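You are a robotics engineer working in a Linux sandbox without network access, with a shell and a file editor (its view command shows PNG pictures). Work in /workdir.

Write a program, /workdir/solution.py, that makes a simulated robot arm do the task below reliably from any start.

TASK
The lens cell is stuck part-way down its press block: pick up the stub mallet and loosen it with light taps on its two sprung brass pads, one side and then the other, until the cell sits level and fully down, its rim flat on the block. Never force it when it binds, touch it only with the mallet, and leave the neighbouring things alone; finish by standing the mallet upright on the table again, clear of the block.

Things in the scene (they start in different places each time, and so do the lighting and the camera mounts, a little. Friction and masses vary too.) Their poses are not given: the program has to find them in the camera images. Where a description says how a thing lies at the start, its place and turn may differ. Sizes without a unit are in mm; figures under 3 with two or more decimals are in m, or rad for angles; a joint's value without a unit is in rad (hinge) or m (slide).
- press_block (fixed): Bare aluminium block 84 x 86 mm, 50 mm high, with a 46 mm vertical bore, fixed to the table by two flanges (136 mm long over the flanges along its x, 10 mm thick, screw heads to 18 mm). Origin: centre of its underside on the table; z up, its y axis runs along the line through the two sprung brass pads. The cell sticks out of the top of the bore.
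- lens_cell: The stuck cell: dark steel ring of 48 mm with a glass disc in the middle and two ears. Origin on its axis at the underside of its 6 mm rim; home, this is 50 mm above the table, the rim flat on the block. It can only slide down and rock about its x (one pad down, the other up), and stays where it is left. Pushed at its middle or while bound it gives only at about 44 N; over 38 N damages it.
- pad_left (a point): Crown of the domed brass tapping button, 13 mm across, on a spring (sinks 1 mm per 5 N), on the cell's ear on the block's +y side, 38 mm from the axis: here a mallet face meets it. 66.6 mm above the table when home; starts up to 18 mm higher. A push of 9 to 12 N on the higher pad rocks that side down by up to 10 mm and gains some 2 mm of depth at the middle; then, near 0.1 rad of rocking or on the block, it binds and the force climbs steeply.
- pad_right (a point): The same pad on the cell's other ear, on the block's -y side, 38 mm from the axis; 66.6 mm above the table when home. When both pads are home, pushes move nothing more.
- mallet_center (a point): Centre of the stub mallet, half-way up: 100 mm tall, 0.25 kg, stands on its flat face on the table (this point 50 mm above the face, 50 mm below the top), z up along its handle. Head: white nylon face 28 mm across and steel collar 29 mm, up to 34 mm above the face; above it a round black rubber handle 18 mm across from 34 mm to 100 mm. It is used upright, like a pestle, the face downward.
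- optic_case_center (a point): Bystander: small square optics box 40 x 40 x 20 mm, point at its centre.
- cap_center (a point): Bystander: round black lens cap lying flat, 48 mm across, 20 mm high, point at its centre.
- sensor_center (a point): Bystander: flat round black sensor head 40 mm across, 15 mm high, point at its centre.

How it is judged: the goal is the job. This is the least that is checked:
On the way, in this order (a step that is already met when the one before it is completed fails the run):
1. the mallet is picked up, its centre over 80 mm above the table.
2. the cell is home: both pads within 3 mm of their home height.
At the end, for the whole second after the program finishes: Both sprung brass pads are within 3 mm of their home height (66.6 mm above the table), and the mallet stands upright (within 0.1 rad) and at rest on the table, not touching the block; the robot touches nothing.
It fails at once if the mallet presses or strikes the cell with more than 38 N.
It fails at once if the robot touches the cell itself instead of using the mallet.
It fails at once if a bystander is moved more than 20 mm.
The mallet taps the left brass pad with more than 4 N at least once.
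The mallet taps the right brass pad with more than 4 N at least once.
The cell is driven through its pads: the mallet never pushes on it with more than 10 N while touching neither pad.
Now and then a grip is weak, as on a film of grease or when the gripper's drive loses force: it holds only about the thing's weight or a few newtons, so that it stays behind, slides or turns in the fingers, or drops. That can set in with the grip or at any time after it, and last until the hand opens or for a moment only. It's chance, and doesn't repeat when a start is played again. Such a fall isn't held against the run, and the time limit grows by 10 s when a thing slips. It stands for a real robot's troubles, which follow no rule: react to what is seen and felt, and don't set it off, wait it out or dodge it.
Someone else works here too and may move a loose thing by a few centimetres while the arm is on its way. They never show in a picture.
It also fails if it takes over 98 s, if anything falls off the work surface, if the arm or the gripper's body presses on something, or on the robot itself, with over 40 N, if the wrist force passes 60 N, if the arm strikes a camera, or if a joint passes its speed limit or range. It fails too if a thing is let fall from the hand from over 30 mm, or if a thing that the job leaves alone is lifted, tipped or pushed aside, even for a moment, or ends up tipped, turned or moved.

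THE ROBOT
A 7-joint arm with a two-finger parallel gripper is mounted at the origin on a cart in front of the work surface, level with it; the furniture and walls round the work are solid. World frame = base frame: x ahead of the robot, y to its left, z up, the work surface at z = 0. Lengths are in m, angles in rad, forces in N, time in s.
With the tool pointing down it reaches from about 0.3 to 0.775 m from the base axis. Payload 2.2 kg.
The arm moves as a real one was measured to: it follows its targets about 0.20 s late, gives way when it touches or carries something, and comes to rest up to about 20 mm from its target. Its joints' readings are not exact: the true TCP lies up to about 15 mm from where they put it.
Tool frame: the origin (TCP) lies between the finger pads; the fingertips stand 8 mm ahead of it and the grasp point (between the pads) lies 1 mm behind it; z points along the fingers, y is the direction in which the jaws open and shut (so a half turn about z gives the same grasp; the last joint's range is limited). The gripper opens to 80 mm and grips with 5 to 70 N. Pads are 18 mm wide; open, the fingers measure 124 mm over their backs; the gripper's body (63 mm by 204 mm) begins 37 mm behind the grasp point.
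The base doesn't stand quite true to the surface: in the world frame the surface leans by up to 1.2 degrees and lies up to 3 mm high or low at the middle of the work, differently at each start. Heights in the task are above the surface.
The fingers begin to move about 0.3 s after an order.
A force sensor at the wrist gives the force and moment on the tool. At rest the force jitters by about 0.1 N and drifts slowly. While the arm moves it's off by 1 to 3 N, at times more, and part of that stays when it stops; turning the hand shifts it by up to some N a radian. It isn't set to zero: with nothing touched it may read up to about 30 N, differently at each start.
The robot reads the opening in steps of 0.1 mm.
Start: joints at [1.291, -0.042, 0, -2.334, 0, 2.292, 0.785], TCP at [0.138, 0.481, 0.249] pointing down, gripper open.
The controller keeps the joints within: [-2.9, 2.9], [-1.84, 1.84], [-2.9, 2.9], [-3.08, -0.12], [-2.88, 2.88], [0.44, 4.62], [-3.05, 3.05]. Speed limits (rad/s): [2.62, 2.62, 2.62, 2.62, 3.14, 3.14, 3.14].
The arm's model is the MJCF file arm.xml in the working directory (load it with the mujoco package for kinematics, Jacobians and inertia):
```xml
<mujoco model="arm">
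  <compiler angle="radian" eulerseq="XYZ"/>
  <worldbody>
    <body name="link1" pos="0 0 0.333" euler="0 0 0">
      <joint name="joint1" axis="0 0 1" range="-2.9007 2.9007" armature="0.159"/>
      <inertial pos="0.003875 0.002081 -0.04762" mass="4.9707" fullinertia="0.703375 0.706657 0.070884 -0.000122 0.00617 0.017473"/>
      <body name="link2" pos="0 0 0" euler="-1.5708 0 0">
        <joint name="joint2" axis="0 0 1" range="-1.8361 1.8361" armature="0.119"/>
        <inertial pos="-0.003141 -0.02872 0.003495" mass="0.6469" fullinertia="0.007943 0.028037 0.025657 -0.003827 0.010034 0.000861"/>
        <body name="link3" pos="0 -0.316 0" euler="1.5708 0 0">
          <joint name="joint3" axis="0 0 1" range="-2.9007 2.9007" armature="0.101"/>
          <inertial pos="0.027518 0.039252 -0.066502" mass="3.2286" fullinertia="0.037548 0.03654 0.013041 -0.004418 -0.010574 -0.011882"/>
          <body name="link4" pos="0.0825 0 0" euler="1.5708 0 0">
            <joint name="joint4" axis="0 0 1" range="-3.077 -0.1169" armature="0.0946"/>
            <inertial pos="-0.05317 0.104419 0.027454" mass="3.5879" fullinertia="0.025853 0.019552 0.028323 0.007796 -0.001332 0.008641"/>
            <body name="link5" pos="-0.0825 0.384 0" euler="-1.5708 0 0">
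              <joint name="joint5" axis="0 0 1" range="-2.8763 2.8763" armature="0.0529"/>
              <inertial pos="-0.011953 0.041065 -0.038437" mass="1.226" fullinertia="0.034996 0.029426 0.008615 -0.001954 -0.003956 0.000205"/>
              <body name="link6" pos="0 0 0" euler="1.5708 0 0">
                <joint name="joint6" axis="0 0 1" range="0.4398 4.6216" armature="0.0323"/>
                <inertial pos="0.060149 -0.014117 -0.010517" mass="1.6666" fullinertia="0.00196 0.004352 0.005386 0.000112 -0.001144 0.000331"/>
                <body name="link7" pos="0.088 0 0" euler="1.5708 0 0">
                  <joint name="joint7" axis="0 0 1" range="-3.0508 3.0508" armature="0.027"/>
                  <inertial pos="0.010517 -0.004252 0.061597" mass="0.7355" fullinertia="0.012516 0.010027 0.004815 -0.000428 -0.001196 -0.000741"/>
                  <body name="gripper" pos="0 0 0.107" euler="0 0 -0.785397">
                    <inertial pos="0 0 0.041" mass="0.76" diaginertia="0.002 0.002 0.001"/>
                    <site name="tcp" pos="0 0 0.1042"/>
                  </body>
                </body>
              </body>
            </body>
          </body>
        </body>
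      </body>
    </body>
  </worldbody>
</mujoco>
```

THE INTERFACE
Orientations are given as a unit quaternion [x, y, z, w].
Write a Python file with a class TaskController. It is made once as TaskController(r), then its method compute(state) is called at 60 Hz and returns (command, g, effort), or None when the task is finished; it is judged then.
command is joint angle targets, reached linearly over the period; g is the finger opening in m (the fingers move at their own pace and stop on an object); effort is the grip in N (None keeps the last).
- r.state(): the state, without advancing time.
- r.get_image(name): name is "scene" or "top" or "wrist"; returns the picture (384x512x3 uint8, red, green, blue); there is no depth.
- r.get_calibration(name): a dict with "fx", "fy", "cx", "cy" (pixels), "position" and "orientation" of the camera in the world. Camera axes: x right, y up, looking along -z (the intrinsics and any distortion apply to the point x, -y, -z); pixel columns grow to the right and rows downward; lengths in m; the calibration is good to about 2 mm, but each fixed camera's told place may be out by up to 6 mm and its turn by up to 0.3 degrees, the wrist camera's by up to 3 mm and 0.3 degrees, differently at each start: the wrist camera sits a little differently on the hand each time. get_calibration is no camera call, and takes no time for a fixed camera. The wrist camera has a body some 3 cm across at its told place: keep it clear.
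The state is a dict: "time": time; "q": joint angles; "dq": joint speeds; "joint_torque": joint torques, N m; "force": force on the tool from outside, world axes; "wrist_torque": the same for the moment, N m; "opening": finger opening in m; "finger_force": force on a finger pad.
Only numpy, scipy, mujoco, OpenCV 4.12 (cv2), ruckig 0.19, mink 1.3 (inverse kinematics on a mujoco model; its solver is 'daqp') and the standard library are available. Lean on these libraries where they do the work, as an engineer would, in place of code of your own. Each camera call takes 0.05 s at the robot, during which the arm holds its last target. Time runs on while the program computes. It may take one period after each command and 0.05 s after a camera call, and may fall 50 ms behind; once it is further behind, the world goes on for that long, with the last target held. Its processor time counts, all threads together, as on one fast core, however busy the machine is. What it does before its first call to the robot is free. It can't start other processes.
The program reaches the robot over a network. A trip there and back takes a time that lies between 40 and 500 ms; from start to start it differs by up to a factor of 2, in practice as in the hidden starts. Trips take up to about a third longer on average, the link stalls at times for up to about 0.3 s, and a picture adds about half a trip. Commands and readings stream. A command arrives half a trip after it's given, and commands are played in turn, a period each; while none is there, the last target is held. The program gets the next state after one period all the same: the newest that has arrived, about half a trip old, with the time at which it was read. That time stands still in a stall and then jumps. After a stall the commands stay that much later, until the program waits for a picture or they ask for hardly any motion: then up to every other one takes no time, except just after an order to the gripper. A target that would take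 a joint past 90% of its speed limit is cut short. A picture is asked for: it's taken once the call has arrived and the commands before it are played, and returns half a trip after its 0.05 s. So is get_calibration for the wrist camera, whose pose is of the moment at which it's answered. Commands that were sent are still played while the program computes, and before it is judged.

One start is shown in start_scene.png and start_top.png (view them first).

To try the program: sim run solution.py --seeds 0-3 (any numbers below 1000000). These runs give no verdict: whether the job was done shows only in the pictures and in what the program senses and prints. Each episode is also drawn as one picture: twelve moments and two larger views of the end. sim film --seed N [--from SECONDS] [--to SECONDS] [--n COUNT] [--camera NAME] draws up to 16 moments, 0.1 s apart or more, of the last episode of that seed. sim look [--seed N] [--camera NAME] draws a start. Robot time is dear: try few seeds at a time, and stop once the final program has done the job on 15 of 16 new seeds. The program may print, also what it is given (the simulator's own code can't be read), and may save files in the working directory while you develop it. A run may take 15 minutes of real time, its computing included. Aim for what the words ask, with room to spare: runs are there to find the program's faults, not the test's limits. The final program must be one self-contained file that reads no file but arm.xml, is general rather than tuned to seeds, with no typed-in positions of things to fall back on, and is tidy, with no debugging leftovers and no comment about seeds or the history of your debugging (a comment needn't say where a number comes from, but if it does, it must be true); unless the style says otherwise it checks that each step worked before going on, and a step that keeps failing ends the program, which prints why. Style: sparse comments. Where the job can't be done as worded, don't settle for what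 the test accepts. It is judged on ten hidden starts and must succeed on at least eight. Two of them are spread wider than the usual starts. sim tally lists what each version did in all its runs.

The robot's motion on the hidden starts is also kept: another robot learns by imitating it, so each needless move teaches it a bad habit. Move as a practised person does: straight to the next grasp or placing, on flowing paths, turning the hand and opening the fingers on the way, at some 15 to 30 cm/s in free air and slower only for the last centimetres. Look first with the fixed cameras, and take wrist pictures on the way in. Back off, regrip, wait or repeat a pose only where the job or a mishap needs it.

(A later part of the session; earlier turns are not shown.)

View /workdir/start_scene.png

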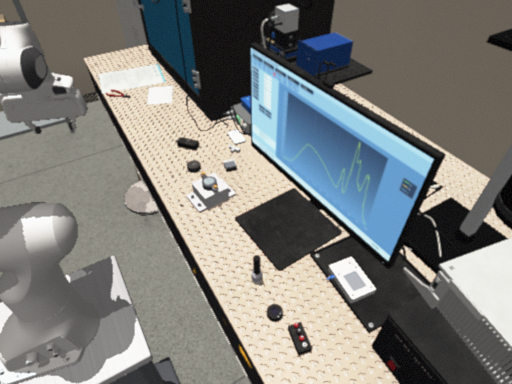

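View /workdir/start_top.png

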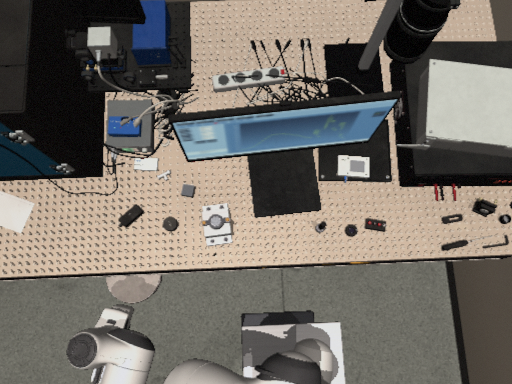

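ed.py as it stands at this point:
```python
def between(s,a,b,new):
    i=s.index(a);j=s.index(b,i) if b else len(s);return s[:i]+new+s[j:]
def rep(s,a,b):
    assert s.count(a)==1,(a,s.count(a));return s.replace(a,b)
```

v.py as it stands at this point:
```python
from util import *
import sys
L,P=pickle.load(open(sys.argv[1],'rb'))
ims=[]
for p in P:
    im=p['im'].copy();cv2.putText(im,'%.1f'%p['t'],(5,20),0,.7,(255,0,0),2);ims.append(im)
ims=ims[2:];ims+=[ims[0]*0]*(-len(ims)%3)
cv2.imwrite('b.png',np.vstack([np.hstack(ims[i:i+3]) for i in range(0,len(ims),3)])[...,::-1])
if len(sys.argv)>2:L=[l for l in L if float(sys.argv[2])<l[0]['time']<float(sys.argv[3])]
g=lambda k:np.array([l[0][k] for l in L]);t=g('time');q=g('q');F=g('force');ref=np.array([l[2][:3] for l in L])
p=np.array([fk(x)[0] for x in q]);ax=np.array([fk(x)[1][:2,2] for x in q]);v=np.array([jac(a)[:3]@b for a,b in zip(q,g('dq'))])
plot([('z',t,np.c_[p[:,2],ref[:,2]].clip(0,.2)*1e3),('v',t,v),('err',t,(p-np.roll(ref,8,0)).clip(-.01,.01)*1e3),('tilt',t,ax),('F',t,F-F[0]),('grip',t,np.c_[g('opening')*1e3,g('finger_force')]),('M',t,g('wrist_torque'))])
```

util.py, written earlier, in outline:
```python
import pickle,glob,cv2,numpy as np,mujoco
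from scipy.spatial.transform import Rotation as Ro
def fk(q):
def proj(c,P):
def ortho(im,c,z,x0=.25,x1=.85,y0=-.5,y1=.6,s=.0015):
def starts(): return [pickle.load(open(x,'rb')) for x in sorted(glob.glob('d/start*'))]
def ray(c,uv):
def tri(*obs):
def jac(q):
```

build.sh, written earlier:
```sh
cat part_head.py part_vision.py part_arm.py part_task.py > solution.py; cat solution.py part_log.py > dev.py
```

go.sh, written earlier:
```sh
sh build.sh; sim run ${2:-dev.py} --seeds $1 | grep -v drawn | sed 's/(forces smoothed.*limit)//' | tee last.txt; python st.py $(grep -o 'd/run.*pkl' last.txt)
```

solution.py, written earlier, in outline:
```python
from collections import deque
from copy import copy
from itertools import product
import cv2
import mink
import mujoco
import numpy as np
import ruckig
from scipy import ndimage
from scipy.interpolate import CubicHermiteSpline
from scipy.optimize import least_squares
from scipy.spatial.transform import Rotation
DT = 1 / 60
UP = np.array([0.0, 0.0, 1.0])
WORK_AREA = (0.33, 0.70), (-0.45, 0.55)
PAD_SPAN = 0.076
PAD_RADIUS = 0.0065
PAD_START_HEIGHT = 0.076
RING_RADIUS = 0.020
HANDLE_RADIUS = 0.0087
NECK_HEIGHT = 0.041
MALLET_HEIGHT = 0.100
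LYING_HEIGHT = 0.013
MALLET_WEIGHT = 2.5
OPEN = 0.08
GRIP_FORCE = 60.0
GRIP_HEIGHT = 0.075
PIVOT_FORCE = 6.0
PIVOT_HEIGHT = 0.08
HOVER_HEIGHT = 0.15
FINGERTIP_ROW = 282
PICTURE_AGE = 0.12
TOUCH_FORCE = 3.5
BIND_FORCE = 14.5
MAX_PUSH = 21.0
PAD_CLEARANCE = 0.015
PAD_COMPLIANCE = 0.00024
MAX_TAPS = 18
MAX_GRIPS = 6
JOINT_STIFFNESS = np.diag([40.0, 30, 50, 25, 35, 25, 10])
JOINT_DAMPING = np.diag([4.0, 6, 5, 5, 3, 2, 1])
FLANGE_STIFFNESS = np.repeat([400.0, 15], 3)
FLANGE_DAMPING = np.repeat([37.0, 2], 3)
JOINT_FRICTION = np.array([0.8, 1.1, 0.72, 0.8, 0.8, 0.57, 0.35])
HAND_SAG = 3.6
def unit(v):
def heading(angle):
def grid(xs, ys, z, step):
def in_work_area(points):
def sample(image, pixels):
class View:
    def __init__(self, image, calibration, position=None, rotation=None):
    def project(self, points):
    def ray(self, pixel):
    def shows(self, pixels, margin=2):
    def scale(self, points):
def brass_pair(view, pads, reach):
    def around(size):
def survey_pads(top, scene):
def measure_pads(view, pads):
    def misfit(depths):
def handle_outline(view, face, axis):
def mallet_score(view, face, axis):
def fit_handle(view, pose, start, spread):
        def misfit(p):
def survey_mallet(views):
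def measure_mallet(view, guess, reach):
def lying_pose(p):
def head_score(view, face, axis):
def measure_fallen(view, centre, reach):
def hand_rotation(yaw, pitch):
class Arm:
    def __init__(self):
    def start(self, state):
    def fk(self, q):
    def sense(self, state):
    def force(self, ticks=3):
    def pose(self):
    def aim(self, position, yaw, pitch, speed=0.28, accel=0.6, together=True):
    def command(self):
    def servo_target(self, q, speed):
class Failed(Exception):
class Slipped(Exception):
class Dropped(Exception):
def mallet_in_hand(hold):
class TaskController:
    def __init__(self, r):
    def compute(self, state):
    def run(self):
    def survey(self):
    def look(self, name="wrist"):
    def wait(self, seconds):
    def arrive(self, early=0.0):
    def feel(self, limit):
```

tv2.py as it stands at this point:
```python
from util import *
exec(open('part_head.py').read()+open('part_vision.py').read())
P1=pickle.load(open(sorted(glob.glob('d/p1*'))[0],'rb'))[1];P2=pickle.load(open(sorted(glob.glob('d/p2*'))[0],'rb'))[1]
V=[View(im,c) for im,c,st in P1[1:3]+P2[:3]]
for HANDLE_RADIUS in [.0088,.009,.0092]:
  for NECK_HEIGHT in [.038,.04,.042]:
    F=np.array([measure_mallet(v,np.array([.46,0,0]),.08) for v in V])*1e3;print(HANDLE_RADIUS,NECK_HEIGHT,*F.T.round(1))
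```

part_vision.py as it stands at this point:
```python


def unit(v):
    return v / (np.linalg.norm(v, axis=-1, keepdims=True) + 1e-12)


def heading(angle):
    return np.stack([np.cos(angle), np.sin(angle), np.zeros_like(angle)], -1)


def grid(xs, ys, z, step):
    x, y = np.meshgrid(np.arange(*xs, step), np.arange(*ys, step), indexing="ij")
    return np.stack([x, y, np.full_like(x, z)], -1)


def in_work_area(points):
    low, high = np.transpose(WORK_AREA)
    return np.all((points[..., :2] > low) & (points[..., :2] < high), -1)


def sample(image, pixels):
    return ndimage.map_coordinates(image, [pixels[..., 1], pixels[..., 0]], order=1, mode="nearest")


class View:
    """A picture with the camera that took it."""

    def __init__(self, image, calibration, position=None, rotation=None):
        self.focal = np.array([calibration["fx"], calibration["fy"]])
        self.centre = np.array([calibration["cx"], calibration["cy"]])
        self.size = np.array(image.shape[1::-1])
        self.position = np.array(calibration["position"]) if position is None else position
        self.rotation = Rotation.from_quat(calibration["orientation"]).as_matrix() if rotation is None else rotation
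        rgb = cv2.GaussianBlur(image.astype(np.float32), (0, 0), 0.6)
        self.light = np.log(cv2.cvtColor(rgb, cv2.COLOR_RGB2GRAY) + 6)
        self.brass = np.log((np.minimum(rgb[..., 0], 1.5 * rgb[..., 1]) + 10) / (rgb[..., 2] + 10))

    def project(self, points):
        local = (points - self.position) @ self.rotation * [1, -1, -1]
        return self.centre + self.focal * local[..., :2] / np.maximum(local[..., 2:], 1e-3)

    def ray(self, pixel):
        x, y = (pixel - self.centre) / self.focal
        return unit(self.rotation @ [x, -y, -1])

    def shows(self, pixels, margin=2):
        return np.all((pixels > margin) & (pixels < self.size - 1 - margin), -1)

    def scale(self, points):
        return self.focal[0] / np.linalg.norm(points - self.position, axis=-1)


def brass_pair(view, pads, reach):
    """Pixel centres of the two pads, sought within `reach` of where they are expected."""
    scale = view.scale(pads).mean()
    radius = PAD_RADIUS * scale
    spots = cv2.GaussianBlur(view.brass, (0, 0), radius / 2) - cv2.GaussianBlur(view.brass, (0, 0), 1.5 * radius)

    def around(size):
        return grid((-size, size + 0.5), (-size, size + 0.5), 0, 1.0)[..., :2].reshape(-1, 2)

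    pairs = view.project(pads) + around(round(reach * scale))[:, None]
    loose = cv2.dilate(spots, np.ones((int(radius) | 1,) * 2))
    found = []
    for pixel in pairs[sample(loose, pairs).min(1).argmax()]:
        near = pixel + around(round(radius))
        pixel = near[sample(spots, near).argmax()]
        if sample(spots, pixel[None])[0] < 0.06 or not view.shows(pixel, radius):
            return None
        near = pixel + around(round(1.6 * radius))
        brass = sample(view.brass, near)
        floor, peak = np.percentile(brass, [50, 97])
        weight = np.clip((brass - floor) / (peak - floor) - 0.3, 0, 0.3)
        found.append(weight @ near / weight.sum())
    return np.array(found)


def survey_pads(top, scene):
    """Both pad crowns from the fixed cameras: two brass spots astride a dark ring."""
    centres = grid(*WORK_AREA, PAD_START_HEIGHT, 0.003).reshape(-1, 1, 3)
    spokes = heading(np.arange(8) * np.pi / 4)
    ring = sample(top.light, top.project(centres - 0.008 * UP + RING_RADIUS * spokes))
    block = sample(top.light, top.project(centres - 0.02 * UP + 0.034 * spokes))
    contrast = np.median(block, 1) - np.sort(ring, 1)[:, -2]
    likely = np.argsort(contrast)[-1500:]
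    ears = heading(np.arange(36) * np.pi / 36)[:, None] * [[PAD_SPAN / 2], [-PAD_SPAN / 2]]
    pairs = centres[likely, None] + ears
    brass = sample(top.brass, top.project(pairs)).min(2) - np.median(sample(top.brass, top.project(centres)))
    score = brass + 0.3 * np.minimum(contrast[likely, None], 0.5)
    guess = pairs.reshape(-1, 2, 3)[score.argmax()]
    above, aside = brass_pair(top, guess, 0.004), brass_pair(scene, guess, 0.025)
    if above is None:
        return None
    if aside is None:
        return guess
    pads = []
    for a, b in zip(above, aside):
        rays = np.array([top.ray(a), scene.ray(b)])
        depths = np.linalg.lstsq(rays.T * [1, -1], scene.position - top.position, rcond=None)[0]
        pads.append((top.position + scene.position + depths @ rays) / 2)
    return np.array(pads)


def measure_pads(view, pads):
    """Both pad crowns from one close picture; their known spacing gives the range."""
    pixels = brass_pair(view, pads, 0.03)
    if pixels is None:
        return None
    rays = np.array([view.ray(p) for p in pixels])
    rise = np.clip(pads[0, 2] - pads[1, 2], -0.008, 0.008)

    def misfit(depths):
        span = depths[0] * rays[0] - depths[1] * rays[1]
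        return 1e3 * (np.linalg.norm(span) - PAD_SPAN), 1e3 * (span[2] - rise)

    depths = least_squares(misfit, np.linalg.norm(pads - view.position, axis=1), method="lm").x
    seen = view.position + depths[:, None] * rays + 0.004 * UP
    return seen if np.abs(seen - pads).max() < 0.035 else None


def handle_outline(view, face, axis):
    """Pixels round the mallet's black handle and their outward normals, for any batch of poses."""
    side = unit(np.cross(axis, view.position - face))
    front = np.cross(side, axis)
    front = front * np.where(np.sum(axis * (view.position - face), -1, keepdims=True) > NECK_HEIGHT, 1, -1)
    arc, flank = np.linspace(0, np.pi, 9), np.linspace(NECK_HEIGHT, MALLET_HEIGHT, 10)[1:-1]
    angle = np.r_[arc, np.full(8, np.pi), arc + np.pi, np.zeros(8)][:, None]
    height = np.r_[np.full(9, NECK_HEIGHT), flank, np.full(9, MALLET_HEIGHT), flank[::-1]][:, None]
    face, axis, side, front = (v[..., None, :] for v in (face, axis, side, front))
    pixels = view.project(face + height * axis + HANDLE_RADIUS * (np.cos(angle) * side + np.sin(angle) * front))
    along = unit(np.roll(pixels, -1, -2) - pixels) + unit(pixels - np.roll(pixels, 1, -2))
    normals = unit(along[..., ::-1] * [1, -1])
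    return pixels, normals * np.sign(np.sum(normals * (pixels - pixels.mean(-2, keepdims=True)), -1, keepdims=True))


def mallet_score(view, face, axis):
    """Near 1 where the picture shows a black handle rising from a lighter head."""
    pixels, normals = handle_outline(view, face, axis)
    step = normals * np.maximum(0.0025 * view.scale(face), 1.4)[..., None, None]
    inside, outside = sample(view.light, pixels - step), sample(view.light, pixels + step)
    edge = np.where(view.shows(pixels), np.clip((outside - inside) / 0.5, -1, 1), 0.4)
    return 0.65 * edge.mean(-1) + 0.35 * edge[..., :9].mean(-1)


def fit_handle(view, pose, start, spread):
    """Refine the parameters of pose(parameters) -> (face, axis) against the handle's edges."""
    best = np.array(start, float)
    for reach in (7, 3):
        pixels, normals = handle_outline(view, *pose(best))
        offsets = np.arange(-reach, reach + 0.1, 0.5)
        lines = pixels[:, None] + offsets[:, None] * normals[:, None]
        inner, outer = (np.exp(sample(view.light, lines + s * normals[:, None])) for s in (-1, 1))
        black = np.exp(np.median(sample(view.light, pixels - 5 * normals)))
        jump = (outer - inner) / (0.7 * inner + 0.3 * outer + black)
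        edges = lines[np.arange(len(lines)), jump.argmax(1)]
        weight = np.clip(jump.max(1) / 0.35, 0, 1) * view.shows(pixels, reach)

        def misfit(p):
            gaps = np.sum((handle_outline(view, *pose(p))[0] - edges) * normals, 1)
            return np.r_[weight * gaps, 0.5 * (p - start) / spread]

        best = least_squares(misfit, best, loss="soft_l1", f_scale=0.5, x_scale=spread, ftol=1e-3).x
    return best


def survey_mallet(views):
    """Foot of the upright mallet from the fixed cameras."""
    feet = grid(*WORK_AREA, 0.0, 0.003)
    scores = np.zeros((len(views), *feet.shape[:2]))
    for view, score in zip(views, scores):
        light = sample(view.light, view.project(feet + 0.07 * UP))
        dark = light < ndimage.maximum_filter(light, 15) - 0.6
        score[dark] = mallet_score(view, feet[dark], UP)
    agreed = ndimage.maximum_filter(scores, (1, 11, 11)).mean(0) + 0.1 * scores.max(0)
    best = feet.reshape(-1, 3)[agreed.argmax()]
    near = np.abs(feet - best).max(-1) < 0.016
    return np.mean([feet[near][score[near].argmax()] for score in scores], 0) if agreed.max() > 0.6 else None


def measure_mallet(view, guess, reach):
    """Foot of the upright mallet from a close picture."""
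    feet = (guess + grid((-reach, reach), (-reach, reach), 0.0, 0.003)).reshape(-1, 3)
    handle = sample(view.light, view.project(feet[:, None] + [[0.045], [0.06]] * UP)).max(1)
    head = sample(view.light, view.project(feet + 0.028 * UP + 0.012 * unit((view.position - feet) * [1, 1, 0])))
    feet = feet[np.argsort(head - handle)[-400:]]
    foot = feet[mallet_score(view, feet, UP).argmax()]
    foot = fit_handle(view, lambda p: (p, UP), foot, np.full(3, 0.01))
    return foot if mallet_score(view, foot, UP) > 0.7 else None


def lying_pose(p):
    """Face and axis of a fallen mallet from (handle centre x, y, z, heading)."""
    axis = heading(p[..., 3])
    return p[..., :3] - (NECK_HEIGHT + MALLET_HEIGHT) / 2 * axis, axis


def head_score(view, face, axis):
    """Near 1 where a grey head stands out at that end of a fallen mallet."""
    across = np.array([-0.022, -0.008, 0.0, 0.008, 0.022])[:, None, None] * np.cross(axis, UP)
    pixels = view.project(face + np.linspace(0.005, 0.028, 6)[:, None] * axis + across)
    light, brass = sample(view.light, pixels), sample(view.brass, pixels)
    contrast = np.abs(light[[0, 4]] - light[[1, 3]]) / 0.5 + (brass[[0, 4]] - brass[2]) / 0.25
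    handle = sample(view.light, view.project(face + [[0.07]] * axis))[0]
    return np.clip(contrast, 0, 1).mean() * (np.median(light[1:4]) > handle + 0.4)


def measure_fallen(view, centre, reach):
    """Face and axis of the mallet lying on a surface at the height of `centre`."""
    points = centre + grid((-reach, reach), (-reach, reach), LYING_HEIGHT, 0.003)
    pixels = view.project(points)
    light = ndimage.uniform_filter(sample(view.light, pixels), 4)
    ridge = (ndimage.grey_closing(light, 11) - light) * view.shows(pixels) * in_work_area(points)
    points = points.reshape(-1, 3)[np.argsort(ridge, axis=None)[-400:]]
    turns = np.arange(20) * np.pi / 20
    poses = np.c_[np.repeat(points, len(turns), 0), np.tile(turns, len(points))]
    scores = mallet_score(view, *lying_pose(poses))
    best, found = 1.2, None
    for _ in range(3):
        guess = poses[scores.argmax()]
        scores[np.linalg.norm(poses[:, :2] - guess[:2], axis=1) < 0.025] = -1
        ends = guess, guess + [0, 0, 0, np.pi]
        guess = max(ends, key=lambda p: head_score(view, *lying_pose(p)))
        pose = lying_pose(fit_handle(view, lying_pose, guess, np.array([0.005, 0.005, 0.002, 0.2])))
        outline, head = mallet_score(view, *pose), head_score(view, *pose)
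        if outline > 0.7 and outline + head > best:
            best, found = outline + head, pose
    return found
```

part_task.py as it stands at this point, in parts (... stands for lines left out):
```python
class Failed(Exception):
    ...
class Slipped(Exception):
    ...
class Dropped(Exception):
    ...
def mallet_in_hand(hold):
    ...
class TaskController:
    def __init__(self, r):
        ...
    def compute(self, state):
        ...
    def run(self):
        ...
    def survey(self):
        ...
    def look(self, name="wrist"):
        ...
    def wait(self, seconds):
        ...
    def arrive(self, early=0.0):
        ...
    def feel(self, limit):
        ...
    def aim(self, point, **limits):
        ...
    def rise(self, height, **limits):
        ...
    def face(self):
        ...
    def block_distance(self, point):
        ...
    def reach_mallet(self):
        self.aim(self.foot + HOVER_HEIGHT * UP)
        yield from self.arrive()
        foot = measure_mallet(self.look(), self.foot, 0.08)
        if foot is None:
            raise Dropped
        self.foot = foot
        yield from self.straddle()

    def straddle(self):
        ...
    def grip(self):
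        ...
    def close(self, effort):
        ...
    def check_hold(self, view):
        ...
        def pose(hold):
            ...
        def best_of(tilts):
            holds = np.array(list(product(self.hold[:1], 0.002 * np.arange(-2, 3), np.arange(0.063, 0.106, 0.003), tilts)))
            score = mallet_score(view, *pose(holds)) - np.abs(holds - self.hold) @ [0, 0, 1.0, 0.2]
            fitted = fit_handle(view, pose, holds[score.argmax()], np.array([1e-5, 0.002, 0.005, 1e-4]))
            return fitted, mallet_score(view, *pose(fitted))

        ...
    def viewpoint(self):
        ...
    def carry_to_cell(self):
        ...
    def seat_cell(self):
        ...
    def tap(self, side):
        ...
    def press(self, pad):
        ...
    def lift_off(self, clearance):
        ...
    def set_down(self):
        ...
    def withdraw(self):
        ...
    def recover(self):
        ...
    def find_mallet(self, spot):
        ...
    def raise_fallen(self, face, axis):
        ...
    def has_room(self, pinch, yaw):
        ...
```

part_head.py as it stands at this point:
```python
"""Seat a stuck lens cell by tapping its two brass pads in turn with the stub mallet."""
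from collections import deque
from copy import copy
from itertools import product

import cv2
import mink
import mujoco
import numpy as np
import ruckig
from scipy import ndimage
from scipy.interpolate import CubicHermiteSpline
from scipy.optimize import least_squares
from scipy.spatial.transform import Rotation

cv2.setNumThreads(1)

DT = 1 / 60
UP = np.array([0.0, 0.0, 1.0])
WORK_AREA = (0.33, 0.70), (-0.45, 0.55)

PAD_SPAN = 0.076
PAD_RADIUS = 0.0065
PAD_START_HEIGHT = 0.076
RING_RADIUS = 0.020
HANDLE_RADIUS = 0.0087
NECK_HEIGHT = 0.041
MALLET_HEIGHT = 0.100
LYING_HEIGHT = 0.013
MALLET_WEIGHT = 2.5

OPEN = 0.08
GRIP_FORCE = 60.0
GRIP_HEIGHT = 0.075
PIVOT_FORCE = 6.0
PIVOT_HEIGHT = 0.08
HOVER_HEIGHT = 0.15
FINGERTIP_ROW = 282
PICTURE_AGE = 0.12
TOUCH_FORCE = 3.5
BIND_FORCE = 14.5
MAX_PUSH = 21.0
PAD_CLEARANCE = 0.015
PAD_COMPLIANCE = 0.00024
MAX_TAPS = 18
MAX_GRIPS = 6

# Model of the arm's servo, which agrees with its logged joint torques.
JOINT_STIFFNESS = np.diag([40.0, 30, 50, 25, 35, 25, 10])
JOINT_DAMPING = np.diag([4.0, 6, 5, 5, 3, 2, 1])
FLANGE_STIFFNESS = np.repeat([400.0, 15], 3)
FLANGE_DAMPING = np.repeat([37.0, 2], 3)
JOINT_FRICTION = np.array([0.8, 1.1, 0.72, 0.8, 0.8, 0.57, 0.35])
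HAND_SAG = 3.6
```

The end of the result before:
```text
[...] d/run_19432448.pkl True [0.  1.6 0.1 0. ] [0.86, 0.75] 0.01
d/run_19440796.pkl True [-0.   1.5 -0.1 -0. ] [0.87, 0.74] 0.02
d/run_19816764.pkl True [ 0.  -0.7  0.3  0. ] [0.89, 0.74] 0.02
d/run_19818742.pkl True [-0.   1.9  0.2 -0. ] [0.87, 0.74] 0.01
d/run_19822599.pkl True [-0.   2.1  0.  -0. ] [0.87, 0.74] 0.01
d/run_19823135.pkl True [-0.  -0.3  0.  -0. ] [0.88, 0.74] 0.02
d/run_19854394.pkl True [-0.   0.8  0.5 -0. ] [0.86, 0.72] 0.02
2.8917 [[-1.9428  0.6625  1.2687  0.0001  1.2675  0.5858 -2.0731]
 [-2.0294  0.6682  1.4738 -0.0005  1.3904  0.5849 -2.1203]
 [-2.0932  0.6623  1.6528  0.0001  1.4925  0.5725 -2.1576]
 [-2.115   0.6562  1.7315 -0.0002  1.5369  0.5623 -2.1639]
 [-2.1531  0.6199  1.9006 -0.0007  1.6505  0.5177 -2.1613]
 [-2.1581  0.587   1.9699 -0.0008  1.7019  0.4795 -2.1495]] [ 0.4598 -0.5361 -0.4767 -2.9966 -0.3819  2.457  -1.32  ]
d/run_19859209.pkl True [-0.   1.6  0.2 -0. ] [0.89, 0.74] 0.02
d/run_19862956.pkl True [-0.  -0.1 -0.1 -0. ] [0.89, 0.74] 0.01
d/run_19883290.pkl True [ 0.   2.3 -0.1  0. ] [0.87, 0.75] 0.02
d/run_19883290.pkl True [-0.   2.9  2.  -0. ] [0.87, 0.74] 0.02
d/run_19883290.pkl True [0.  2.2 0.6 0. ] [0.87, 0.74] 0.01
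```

```bash
cd /workdir; python - <<'E'
from ed import *
s=open('part_vision.py').read()
s=rep(s,"def mallet_score(view, face, axis):","def mallet_score(view, face, axis, unseen=0.4):")
s=rep(s,"-1, 1), 0.4)","-1, 1), unseen)")
open('part_vision.py','w').write(s)
s=open('part_task.py').read()
s=between(s,"            fitted = fit_handle","        slide = ",'''            return fit_handle(view, pose, holds[score.argmax()], np.array([1e-5, 0.002, 0.005, 1e-4]))

        hold = best_of(self.hold[3:])
        if mallet_score(view, *pose(hold), unseen=1) < 0.93 or not 0.06 < hold[2] < self.hold[2] + 0.012:
            hold = best_of(self.hold[3] + 0.08 * np.arange(-9, 10))
        if mallet_score(view, *pose(hold)) < 0.52:
            return False
''')
s=rep(s,'''        self.aim(self.foot + HOVER_HEIGHT * UP)
''','''        def cramped(goal):
            return np.linalg.norm(np.linspace(self.arm.pose[:2], goal[:2], 20), axis=1).min() < MIN_REACH

        via = hover = self.foot + HOVER_HEIGHT * UP
        while cramped(via) and via[0] < 0.6:
            via = via + [0.01, 0, 0]
        self.aim(via)
        while cramped(hover) and self.arm.time_left > 0.8:
            yield
        self.aim(hover)
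''')
open('part_task.py','w').write(s)
s=open('part_head.py').read()
s=rep(s,"OPEN = 0.08\nGRIP_FORCE = 60.0","MIN_REACH = 0.34\nOPEN = 0.08\nGRIP_FORCE = 65.0")
open('part_head.py','w').write(s)
E
cat > part_drop.py <<'E'
_B2=TaskController
class TaskController(_B2):
    _t=None
    def compute(s,st):
        o=super().compute(st)
        if o is None: return o
        mode=int(s.fixed[0].position[0]*1e4)%3
        if s._t is None and s.hold is not None:
            if (mode==0 and s.face[2]>.03) or (mode==1 and s.taps==1) or (mode==2 and s.block_distance(s.face)<.17 and s.face[2]>.05): s._t=st['time'];print('DROP',mode,s._t)
        if s._t is not None and st['time']<s._t+.45: return o[0],.02,o[2]
        return o
E
echo 'cat dev.py part_drop.py > droptest.py' >> build.sh; sh go.sh 9-12 droptest.py | grep -v ' tap '
```

```text
seed 9: ran (12.03 s, 1.32 s of it while the program computed)
  peaks : {'wrist_N': 4.37, 'joint_speed': 0.53}; upsets: ['mallet was moved 22 mm at 2.5 s']
  printed:
    0.6 survey [506.2, 290.9, 79.4, 524.6, 218.3, 76.2] [460.5, 60.0, 0.0]
    3.2 straddle [447.6, 47.3, 6.1]
    5.4 grip [446.0, 49.1, 6.0] [0.9, 0.0, 74.6, 0.0]
    DROP 0 5.8917
    The mallet is not in the fingers; looking for it.
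    7.6 find [516.9, 170.6, 6.0] [449.3, 71.2, 12.4] [403.6, 914.9, 0.0]
    9.6 find [469.4, 117.0, -0.6] [448.3, 72.0, 12.6] [415.1, 909.8, 0.0]
    Stopped: the fallen mallet lies where the hand has no room
    d/run_20107329.pkl
seed 10: ran (51.42 s, 0.82 s of it while the program computed)
  peaks : {'wrist_N': 16.59, 'joint_speed': 0.47}
  printed:
    0.5 survey [511.6, 207.0, 83.7, 466.9, 146.0, 81.6] [498.0, -192.0, 0.0]
    4.1 straddle [502.5, -203.5, 3.9]
    6.2 grip [502.8, -202.4, 2.3] [-0.0, 0.0, 76.0, 0.0]
    DROP 0 6.775
    The mallet is not in the fingers; looking for it.
    9.6 find [498.6, -38.9, 2.3] [505.8, -163.0, 1.2] [0.0, 0.0, 1000.0]
    11.1 find [505.8, -163.0, 1.2] [452.7, -140.3, 9.8] [926.1, -377.2, 0.0]
    The mallet is not in the fingers; looking for it.
    15.8 find [502.8, -202.4, 2.3] [498.9, -163.8, 6.1] [0.0, 0.0, 1000.0]
    17.0 find [498.9, -163.8, 6.1] [500.6, -162.8, 3.9] [0.0, 0.0, 1000.0]
    17.0 straddle [500.6, -162.8, 3.9]
    19.6 grip [500.9, -159.0, 2.1] [0.5, 0.0, 76.4, 0.0]
    21.8 hold True [0.5, 0.6, 76.4, -0.0]
    21.8 pads [518.4, 196.8, 82.8, 474.6, 134.7, 80.8]
    The cell is home after 9 taps and the mallet stands on the table.
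    d/run_20127735.pkl
seed 11: ran (40.84 s, 0.42 s of it while the program computed)
  peaks : {'wrist_N': 14.74, 'joint_speed': 0.55}
  printed:
    0.7 survey [523.4, 248.8, 65.4, 471.3, 193.3, 69.4] [417.0, 30.0, 0.0]
    3.3 straddle [435.9, 34.7, -3.5]
    5.8 grip [433.9, 36.3, -0.7] [2.5, 0.0, 72.2, 0.0]
    DROP 0 6.325
    The mallet is not in the fingers; looking for it.
    7.7 find [433.9, 36.3, -0.7] [436.9, 32.9, -6.1] [0.0, 0.0, 1000.0]
    7.7 straddle [436.9, 32.9, -6.1]
    9.2 straddle [433.7, 36.7, -0.2]
    10.9 grip [434.2, 36.6, -0.6] [-0.3, 0.0, 75.0, 0.0]
    12.6 hold True [-0.3, 1.5, 75.0, -0.0]
    12.6 pads [538.0, 245.7, 75.3, 487.2, 189.4, 79.4]
    The cell is home after 9 taps and the mallet stands on the table.
    d/run_20127339.pkl
seed 12: ran (41.12 s, 0.55 s of it while the program computed)
  peaks : {'wrist_N': 17.16, 'joint_speed': 0.48}
  printed:
    0.7 survey [505.6, 276.8, 63.8, 452.3, 222.3, 61.8] [373.5, -187.5, 0.0]
    4.0 straddle [376.8, -192.6, 6.1]
    6.2 grip [376.6, -190.8, 6.4] [1.1, 0.0, 74.4, 0.0]
    DROP 0 6.8
    The mallet is not in the fingers; looking for it.
    9.7 find [420.7, -42.8, 6.4] [392.5, -168.2, -0.6] [0.0, 0.0, 1000.0]
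    11.3 find [392.5, -168.2, -0.6] [388.0, -163.8, 1.7] [0.0, 0.0, 1000.0]
    11.3 straddle [388.0, -163.8, 1.7]
    13.9 grip [387.0, -159.6, 6.9] [2.0, 0.0, 69.5, 0.0]
    16.5 hold True [2.0, 1.7, 69.5, -0.0]
    16.5 pads [507.6, 267.7, 80.0, 455.6, 212.4, 78.0]
    The cell is home after 7 taps and the mallet stands on the table.
    d/run_20118136.pkl
4 run
d/run_20127735.pkl 16(-11,0) 15(-4,4) 15(-9,-4) 15(-3,2) 17(-12,-5) 18(-11,4) 18(-9,-4) 18(-9,5) 18(-11,-2)
    grip z [ 78.3 184.7  12.8  12.6  78.5  78.3] weak drive ticks 42
d/run_20127339.pkl 17(-13,-3) 16(-10,6) 16(-11,-1) 18(-9,5) 17(-9,1) 17(-8,5) 17(-9,-2) 17(-11,6) 17(-11,-2)
    grip z [ 71.5 106.5  74.5  74.5  74.5  74.5] weak drive ticks 20
d/run_20118136.pkl 17(-11,0) 16(-7,3) 16(-10,-2) 18(-10,3) 17(-11,0) 18(-7,1) 20(-14,-2)
    grip z [ 80.8 170.4  76.5  76.6] weak drive ticks 41
```

```bash
cd /workdir; python v.py d/run_20107329.pkl; cp b.png c.png; python v.py d/run_20127735.pkl 5 20
```

View /workdir/b.png

View /workdir/c.png

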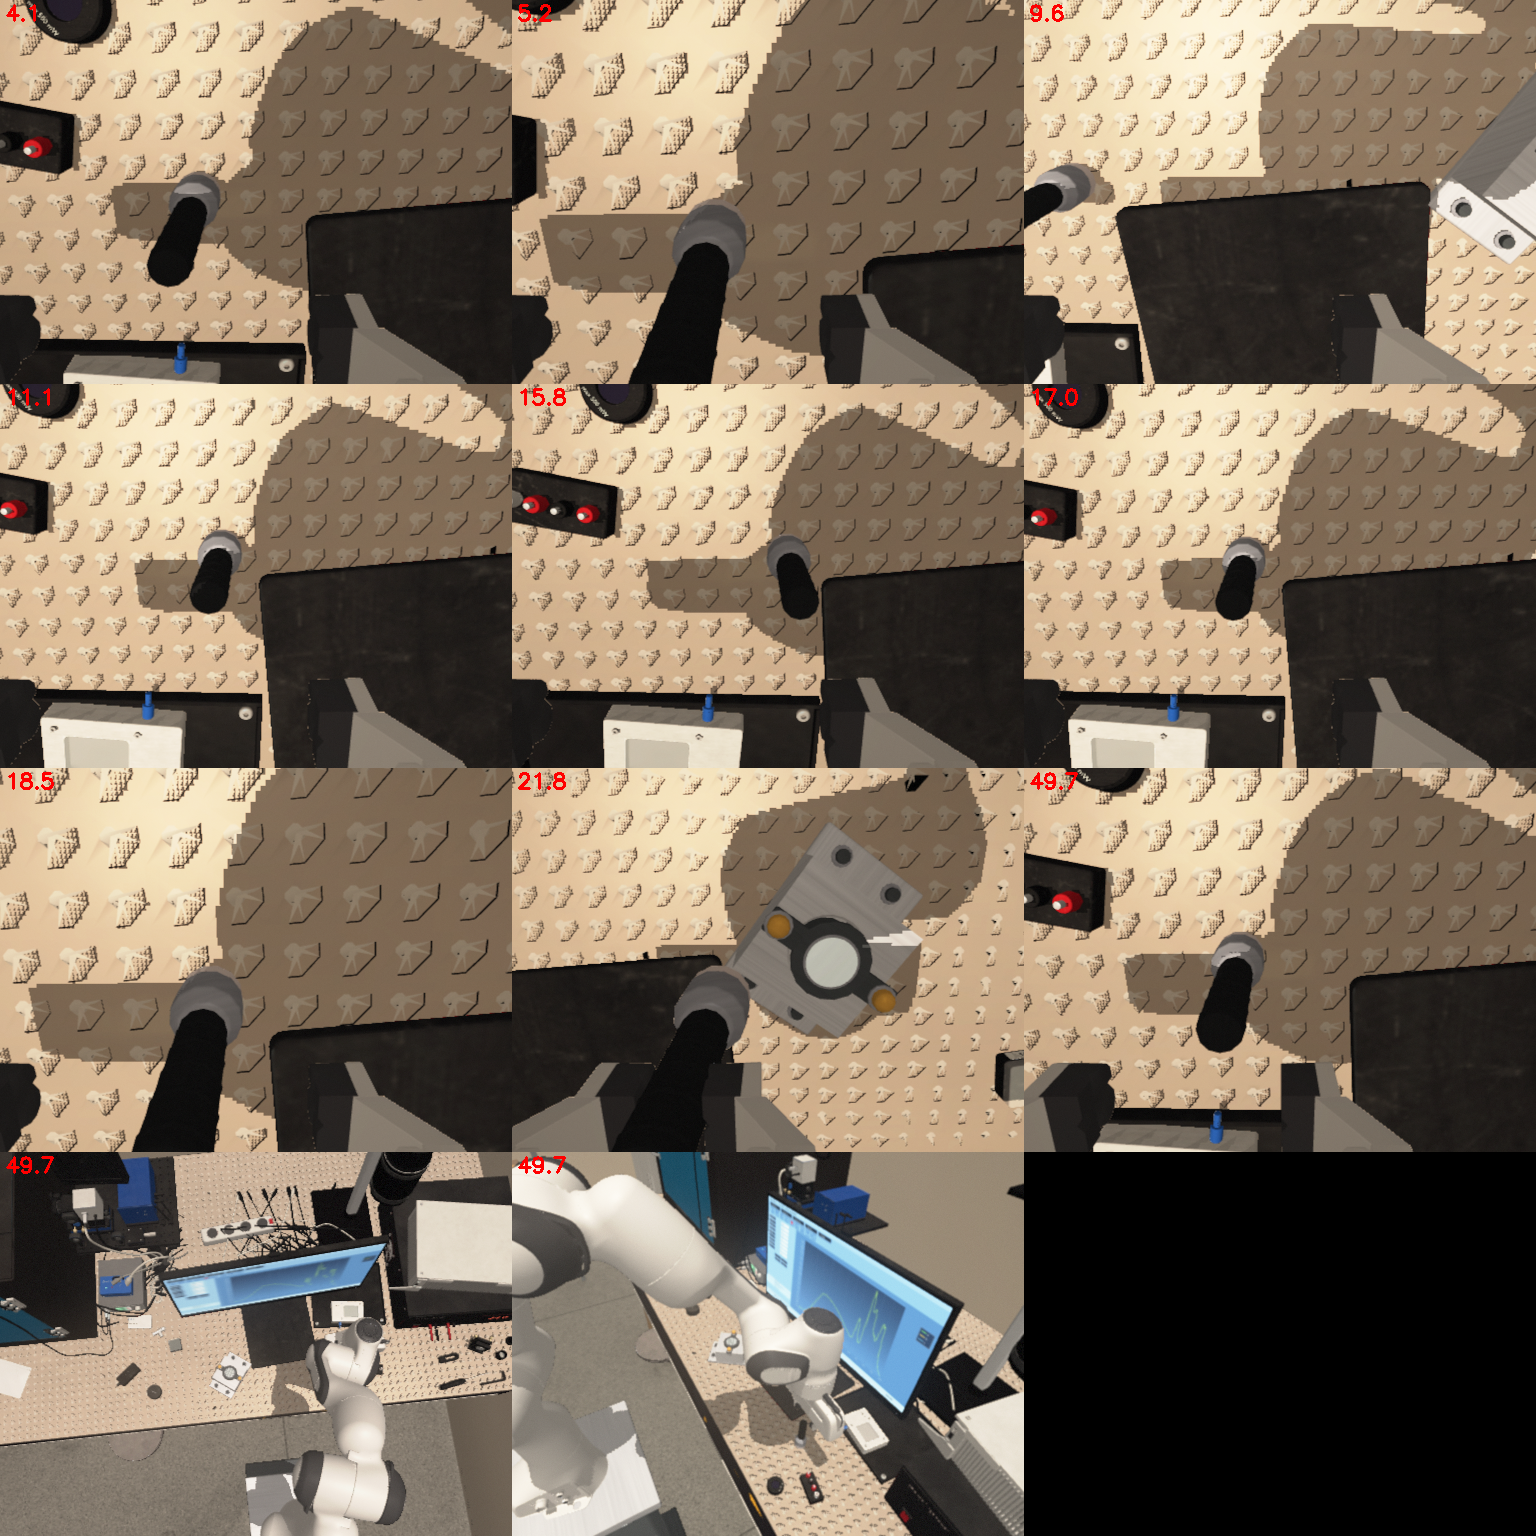

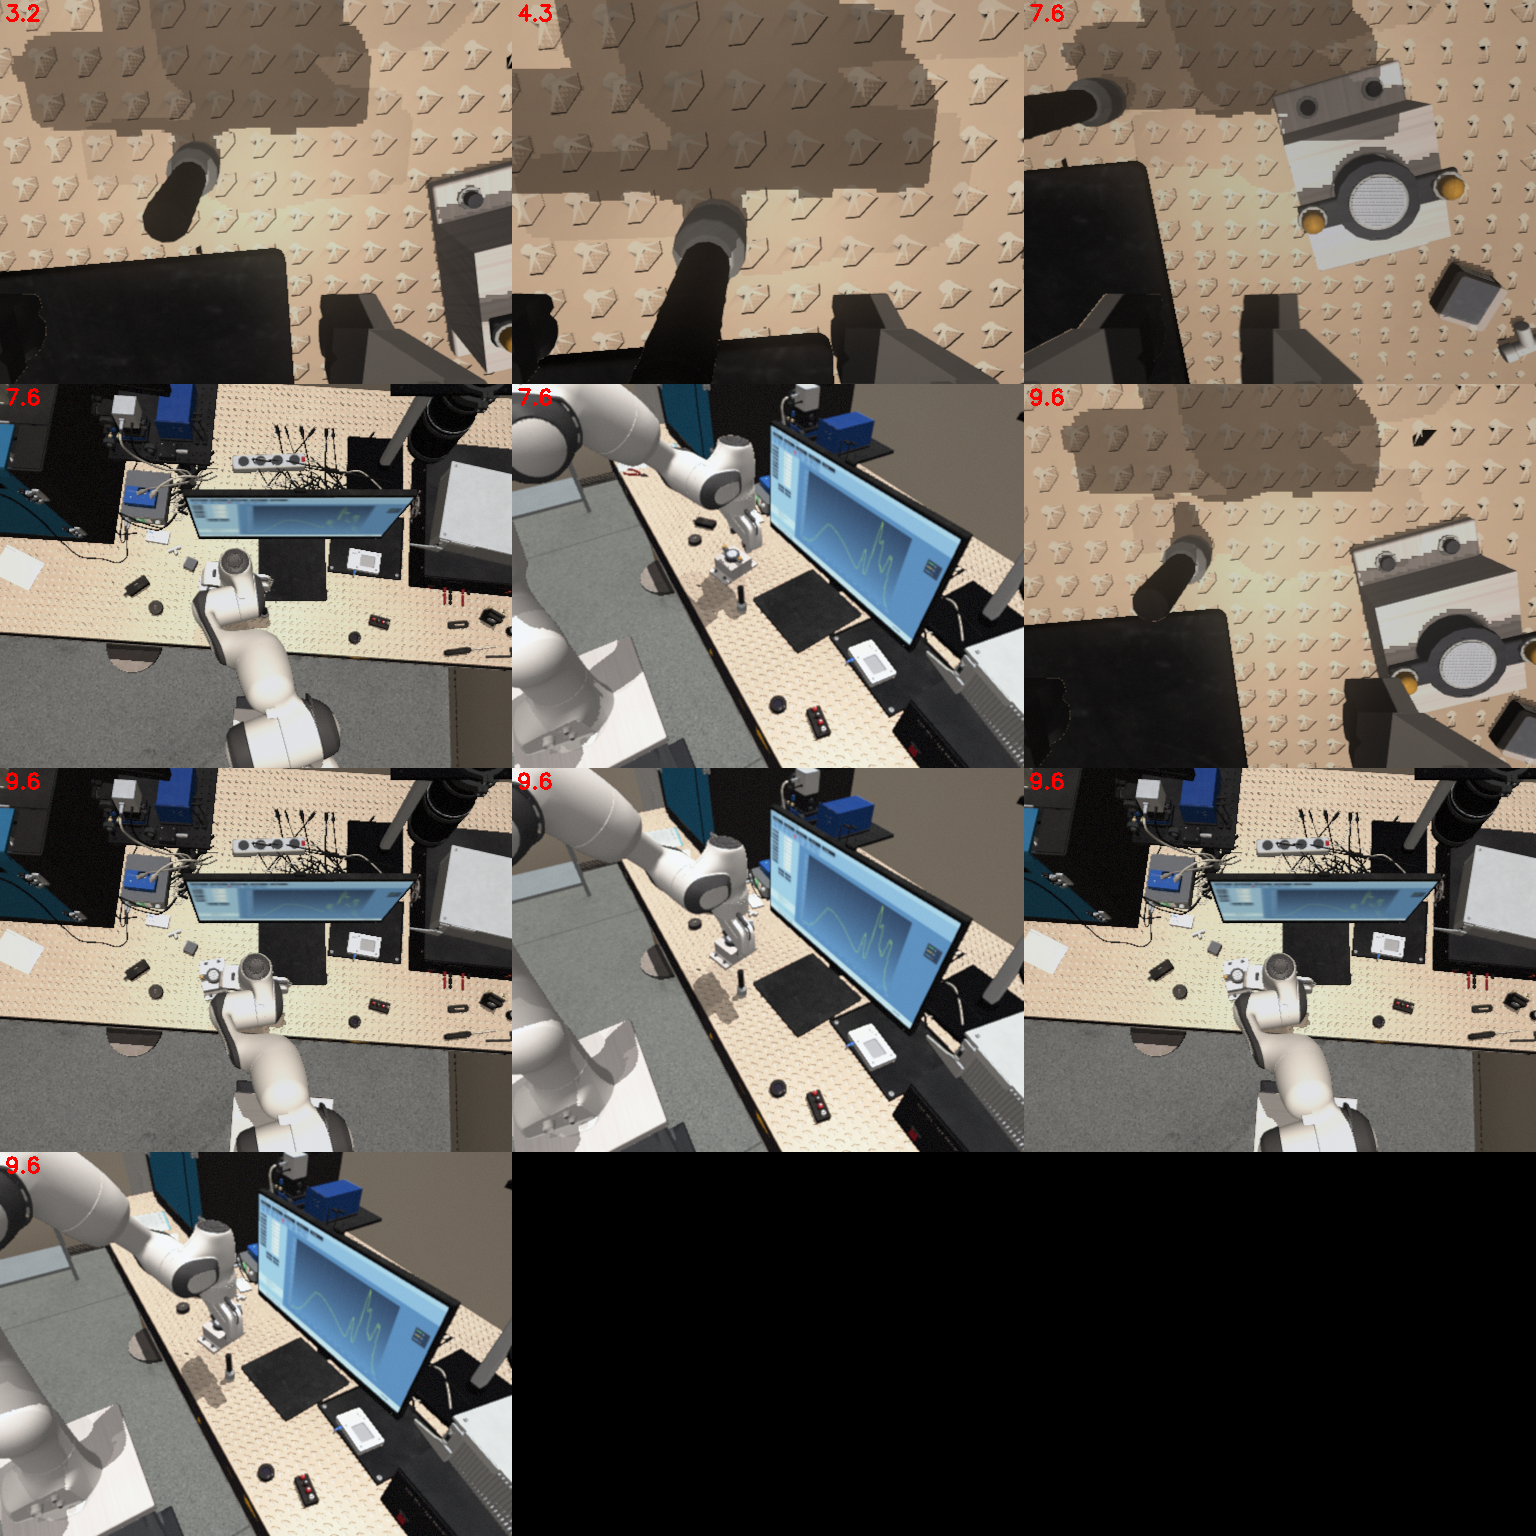

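```bash
cd /workdir; cat > tm.py <<'E'
from util import *
import solution as S,sys,time
from solution import *
def V(p): return View(p['im'],p['cal'],p['p'],p['R'])
C=[]
for fn in sorted(glob.glob('d/run*')):
    L,P=pickle.load(open(fn,'rb'));W=[p for p in P if p['name']=='wrist']
    C.append((fn,V(W[0]),W[0]['foot'],V(W[1]),W[1]['foot']))
def ev(pr=False):
    D=[]
    for fn,a,fa,b,fb in C:
        t0=time.time();x=S.measure_mallet(a,fa,.08);t1=time.time();y=S.measure_mallet(b,fb,.03)
        if x is None or y is None: print(fn,x,y);continue
        D.append((x-y)*1e3)
        if pr: print(fn,D[-1].round(1),mallet_score(a,x,UP,1).round(2),mallet_score(b,y,UP,1).round(2),round(t1-t0,3))
    print(np.mean(D,0),np.std(D,0))
if __name__=='__main__':
  ev(1)
  for fn in ['d/run_20107329.pkl','d/run_20127735.pkl','d/run_20118136.pkl']:
    for p in pickle.load(open(fn,'rb'))[1][4:]:
        if p['name']=='wrist' and p['hold'] is None:
            v=V(p);c=np.r_[p['p'][:2]+[.065,-.023],p['foot'][2]];f=S.measure_mallet(v,c,.15);l=S.measure_fallen(v,c,.15)
            print(fn,p['t'],f,f is not None and (mallet_score(v,f,UP),S.mallet_score(v,f,UP,margin=0)),l and S.mallet_score(v,*l,margin=0))
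E
python - <<'E'
from ed import *
s=open('part_vision.py').read()
s=rep(s,"unseen=0.4):","unseen=0.4, margin=0.0025):")
s=rep(s,"np.maximum(0.0025 * view","np.maximum(margin * view")
open('part_vision.py','w').write(s)
E
sh build.sh; python tm.py
python - <<'E'
from ed import *
s=open('part_vision.py').read()
s=between(s,"    feet = feet[np.argsort(head - handle)","def lying_pose",'''    feet = feet[np.argsort(np.minimum(head - handle, 0.5) - 0.1 * handle)[-250:]]
    # The height is not known well, so each guess is also tried nearer and farther along its line of sight.
    sight = feet + NECK_HEIGHT * UP - view.position
    feet = np.concatenate([feet + rise * sight / sight[:, 2:] for rise in (-0.009, 0.0, 0.009)])
    foot = feet[mallet_score(view, feet, UP).argmax()]

    def pose(p):
        axis = unit(np.r_[p[3:], 1.0])
        return p[:3] + NECK_HEIGHT * (UP - axis), axis

    best = fit_handle(view, pose, np.r_[foot, 0, 0], np.array([0.01, 0.01, 0.01, 0.012, 0.012]))
    return best[:3] if mallet_score(view, *pose(best)) > 0.68 and abs(best[2] - guess[2]) < 0.025 else None


''')
s=rep(s,"(outside - inside) / 0.5","(outside - inside) / 0.4")
open('part_vision.py','w').write(s)
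E
sh build.sh; python tm.py
```

```text
d/run_19105623.pkl [ 0.  -1.5  1.8] 1.0 1.0 0.035
d/run_19109320.pkl [ 1.2 -2.7 -1.7] 1.0 1.0 0.027
d/run_19397690.pkl [ 0.8 -3.4 -4.9] 1.0 1.0 0.03
d/run_19398096.pkl [ 1.3 -2.  -0.1] 0.89 0.98 0.033
d/run_19399065.pkl [ 2.  -2.  -2.3] 0.94 0.96 0.03
d/run_19426157.pkl [-0.2 -2.3 -0.4] 1.0 1.0 0.032
d/run_19432448.pkl [ 0.1 -2.1  1.2] 0.94 0.97 0.034
d/run_19440796.pkl [ 2.8 -3.  -4.9] 0.98 0.98 0.028
d/run_19816764.pkl [-0.7 -0.8  2.5] 1.0 1.0 0.024
d/run_19818742.pkl [ 2.  -1.7 -2.8] 1.0 0.98 0.023
d/run_19822599.pkl [ 1.5 -1.7  0.3] 1.0 0.99 0.019
d/run_19823135.pkl [-0.  -0.9  0.3] 0.98 0.99 0.028
d/run_19854394.pkl [ 0.5 -1.9 -1. ] 0.94 0.98 0.032
d/run_19859209.pkl [ 0.8 -2.2 -1.5] 1.0 1.0 0.031
d/run_19862956.pkl [ 1.1 -2.2 -1.6] 1.0 1.0 0.025
d/run_19883290.pkl [ 1.5 -1.2  1.9] 1.0 0.98 0.027
d/run_20107329.pkl [ 1.6 -1.8  0.1] 1.0 0.99 0.026
d/run_20118136.pkl [ 0.2 -1.8 -0.3] 0.94 0.98 0.018
d/run_20127339.pkl [ 2.  -1.7 -2.8] 1.0 0.98 0.019
d/run_20127735.pkl [-0.3 -1.1  1.6] 1.0 1.0 0.031
[ 0.9003 -1.888  -0.7427] [0.9115 0.6398 2.0557]
d/run_20107329.pkl 7.6 None False None
d/run_20107329.pkl 9.575 None False None
d/run_20127735.pkl 9.575 [ 0.5057 -0.1628  0.0016] (np.float32(0.78205884), np.float32(0.78205884)) None
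d/run_20127735.pkl 11.125 [ 0.5008 -0.1628  0.0037] (np.float32(1.0), np.float32(1.0)) None
d/run_20127735.pkl 15.8417 [ 0.4988 -0.1638  0.0061] (np.float32(1.0), np.float32(1.0)) None
d/run_20127735.pkl 17.025 [ 0.5005 -0.1628  0.0041] (np.float32(1.0), np.float32(1.0)) 0.54855514
d/run_20127735.pkl 18.4667 [ 0.5011 -0.1591  0.0016] (np.float32(0.8852941), np.float32(0.8852941)) 0.56595814
d/run_20127735.pkl 49.7333 [ 0.5037 -0.2025  0.0027] (np.float32(1.0), np.float32(1.0)) 0.5565877
d/run_20118136.pkl 9.7083 [ 0.3923 -0.1672  0.0011] (np.float32(0.7591176), np.float32(0.7591176)) None
d/run_20118136.pkl 11.35 [ 0.388  -0.1637  0.0018] (np.float32(1.0), np.float32(0.93987846)) None
d/run_20118136.pkl 12.8083 [ 0.387  -0.1597  0.007 ] (np.float32(0.8617569), np.float32(0.8298669)) 0.57968783
d/run_20118136.pkl 39.3417 [ 0.3792 -0.1917  0.0036] (np.float32(0.96327794), np.float32(0.91744614)) None
d/run_19105623.pkl [ 0.1 -1.9  1.2] 1.0 1.0 0.046
d/run_19109320.pkl [ 0.1 -2.5  1.2] 1.0 1.0 0.047
d/run_19397690.pkl [-0.1 -3.8  0.4] 0.95 1.0 0.051
d/run_19398096.pkl [ 0.7 -1.9  1. ] 0.9 0.99 0.045
d/run_19399065.pkl [ 1.3 -1.8 -1.2] 0.95 0.96 0.041
d/run_19426157.pkl [-0.4 -2.4  0.4] 1.0 1.0 0.04
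d/run_19432448.pkl [ 0.2 -2.3  1.2] 0.95 0.97 0.042
d/run_19440796.pkl [ 1.3 -2.3 -0.2] 0.89 0.98 0.043
d/run_19816764.pkl [-0.5 -1.1  1.4] 1.0 1.0 0.048
d/run_19818742.pkl [ 1.9 -1.9 -2.2] 1.0 0.98 0.043
d/run_19822599.pkl [ 0.9 -1.7  2.6] 0.98 0.99 0.027
d/run_19823135.pkl [ 0.3 -1.1 -0.4] 1.0 0.99 0.031
d/run_19854394.pkl [ 0.3 -2.2 -0.6] 0.88 0.98 0.05
d/run_19859209.pkl [ 0.2 -2.1  0.8] 0.98 1.0 0.03
d/run_19862956.pkl [ 0.6 -2.2  0.1] 1.0 1.0 0.035
d/run_19883290.pkl [ 1.3 -1.1  2.8] 1.0 0.98 0.054
d/run_20107329.pkl [ 0.8 -1.8  2.9] 0.97 0.99 0.05
d/run_20118136.pkl [ 0.  -1.9  0.3] 0.88 0.98 0.06
d/run_20127339.pkl [ 1.9 -1.9 -2.2] 1.0 0.98 0.043
d/run_20127735.pkl [-0.5 -1.3  1.5] 1.0 1.0 0.051
[ 0.5107 -1.9658  0.5526] [0.7019 0.6013 1.3918]
d/run_20107329.pkl 7.6 [0.4686 0.0814 0.0126] (np.float32(0.86235297), np.float32(0.81356263)) None
d/run_20107329.pkl 9.575 None False None
d/run_20127735.pkl 9.575 [ 0.5067 -0.165  -0.0019] (np.float32(0.78205884), np.float32(0.78205884)) None
d/run_20127735.pkl 11.125 [ 0.5002 -0.1633  0.0056] (np.float32(1.0), np.float32(0.9354695)) None
d/run_20127735.pkl 15.8417 [ 0.4991 -0.1644  0.0055] (np.float32(1.0), np.float32(0.9702618)) 0.73653316
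d/run_20127735.pkl 17.025 [ 0.5001 -0.1633  0.0057] (np.float32(1.0), np.float32(0.9589144)) 0.74440026
d/run_20127735.pkl 18.4667 [ 0.5005 -0.1593  0.0029] (np.float32(0.8852941), np.float32(0.83404434)) 0.5669084
d/run_20127735.pkl 49.7333 [ 0.5034 -0.2031  0.0032] (np.float32(1.0), np.float32(0.84592533)) 0.55598795
d/run_20118136.pkl 9.7083 [ 0.3926 -0.1684 -0.001 ] (np.float32(0.7591176), np.float32(0.7591176)) None
d/run_20118136.pkl 11.35 [ 0.3872 -0.1643  0.0079] (np.float32(0.96380186), np.float32(0.7651117)) 0.5979107
d/run_20118136.pkl 12.8083 [ 0.3874 -0.1601  0.0062] (np.float32(0.86044765), np.float32(0.79495704)) 0.58024704
d/run_20118136.pkl 39.3417 [ 0.3783 -0.192   0.0067] (np.float32(0.94575584), np.float32(0.8414378)) None
```

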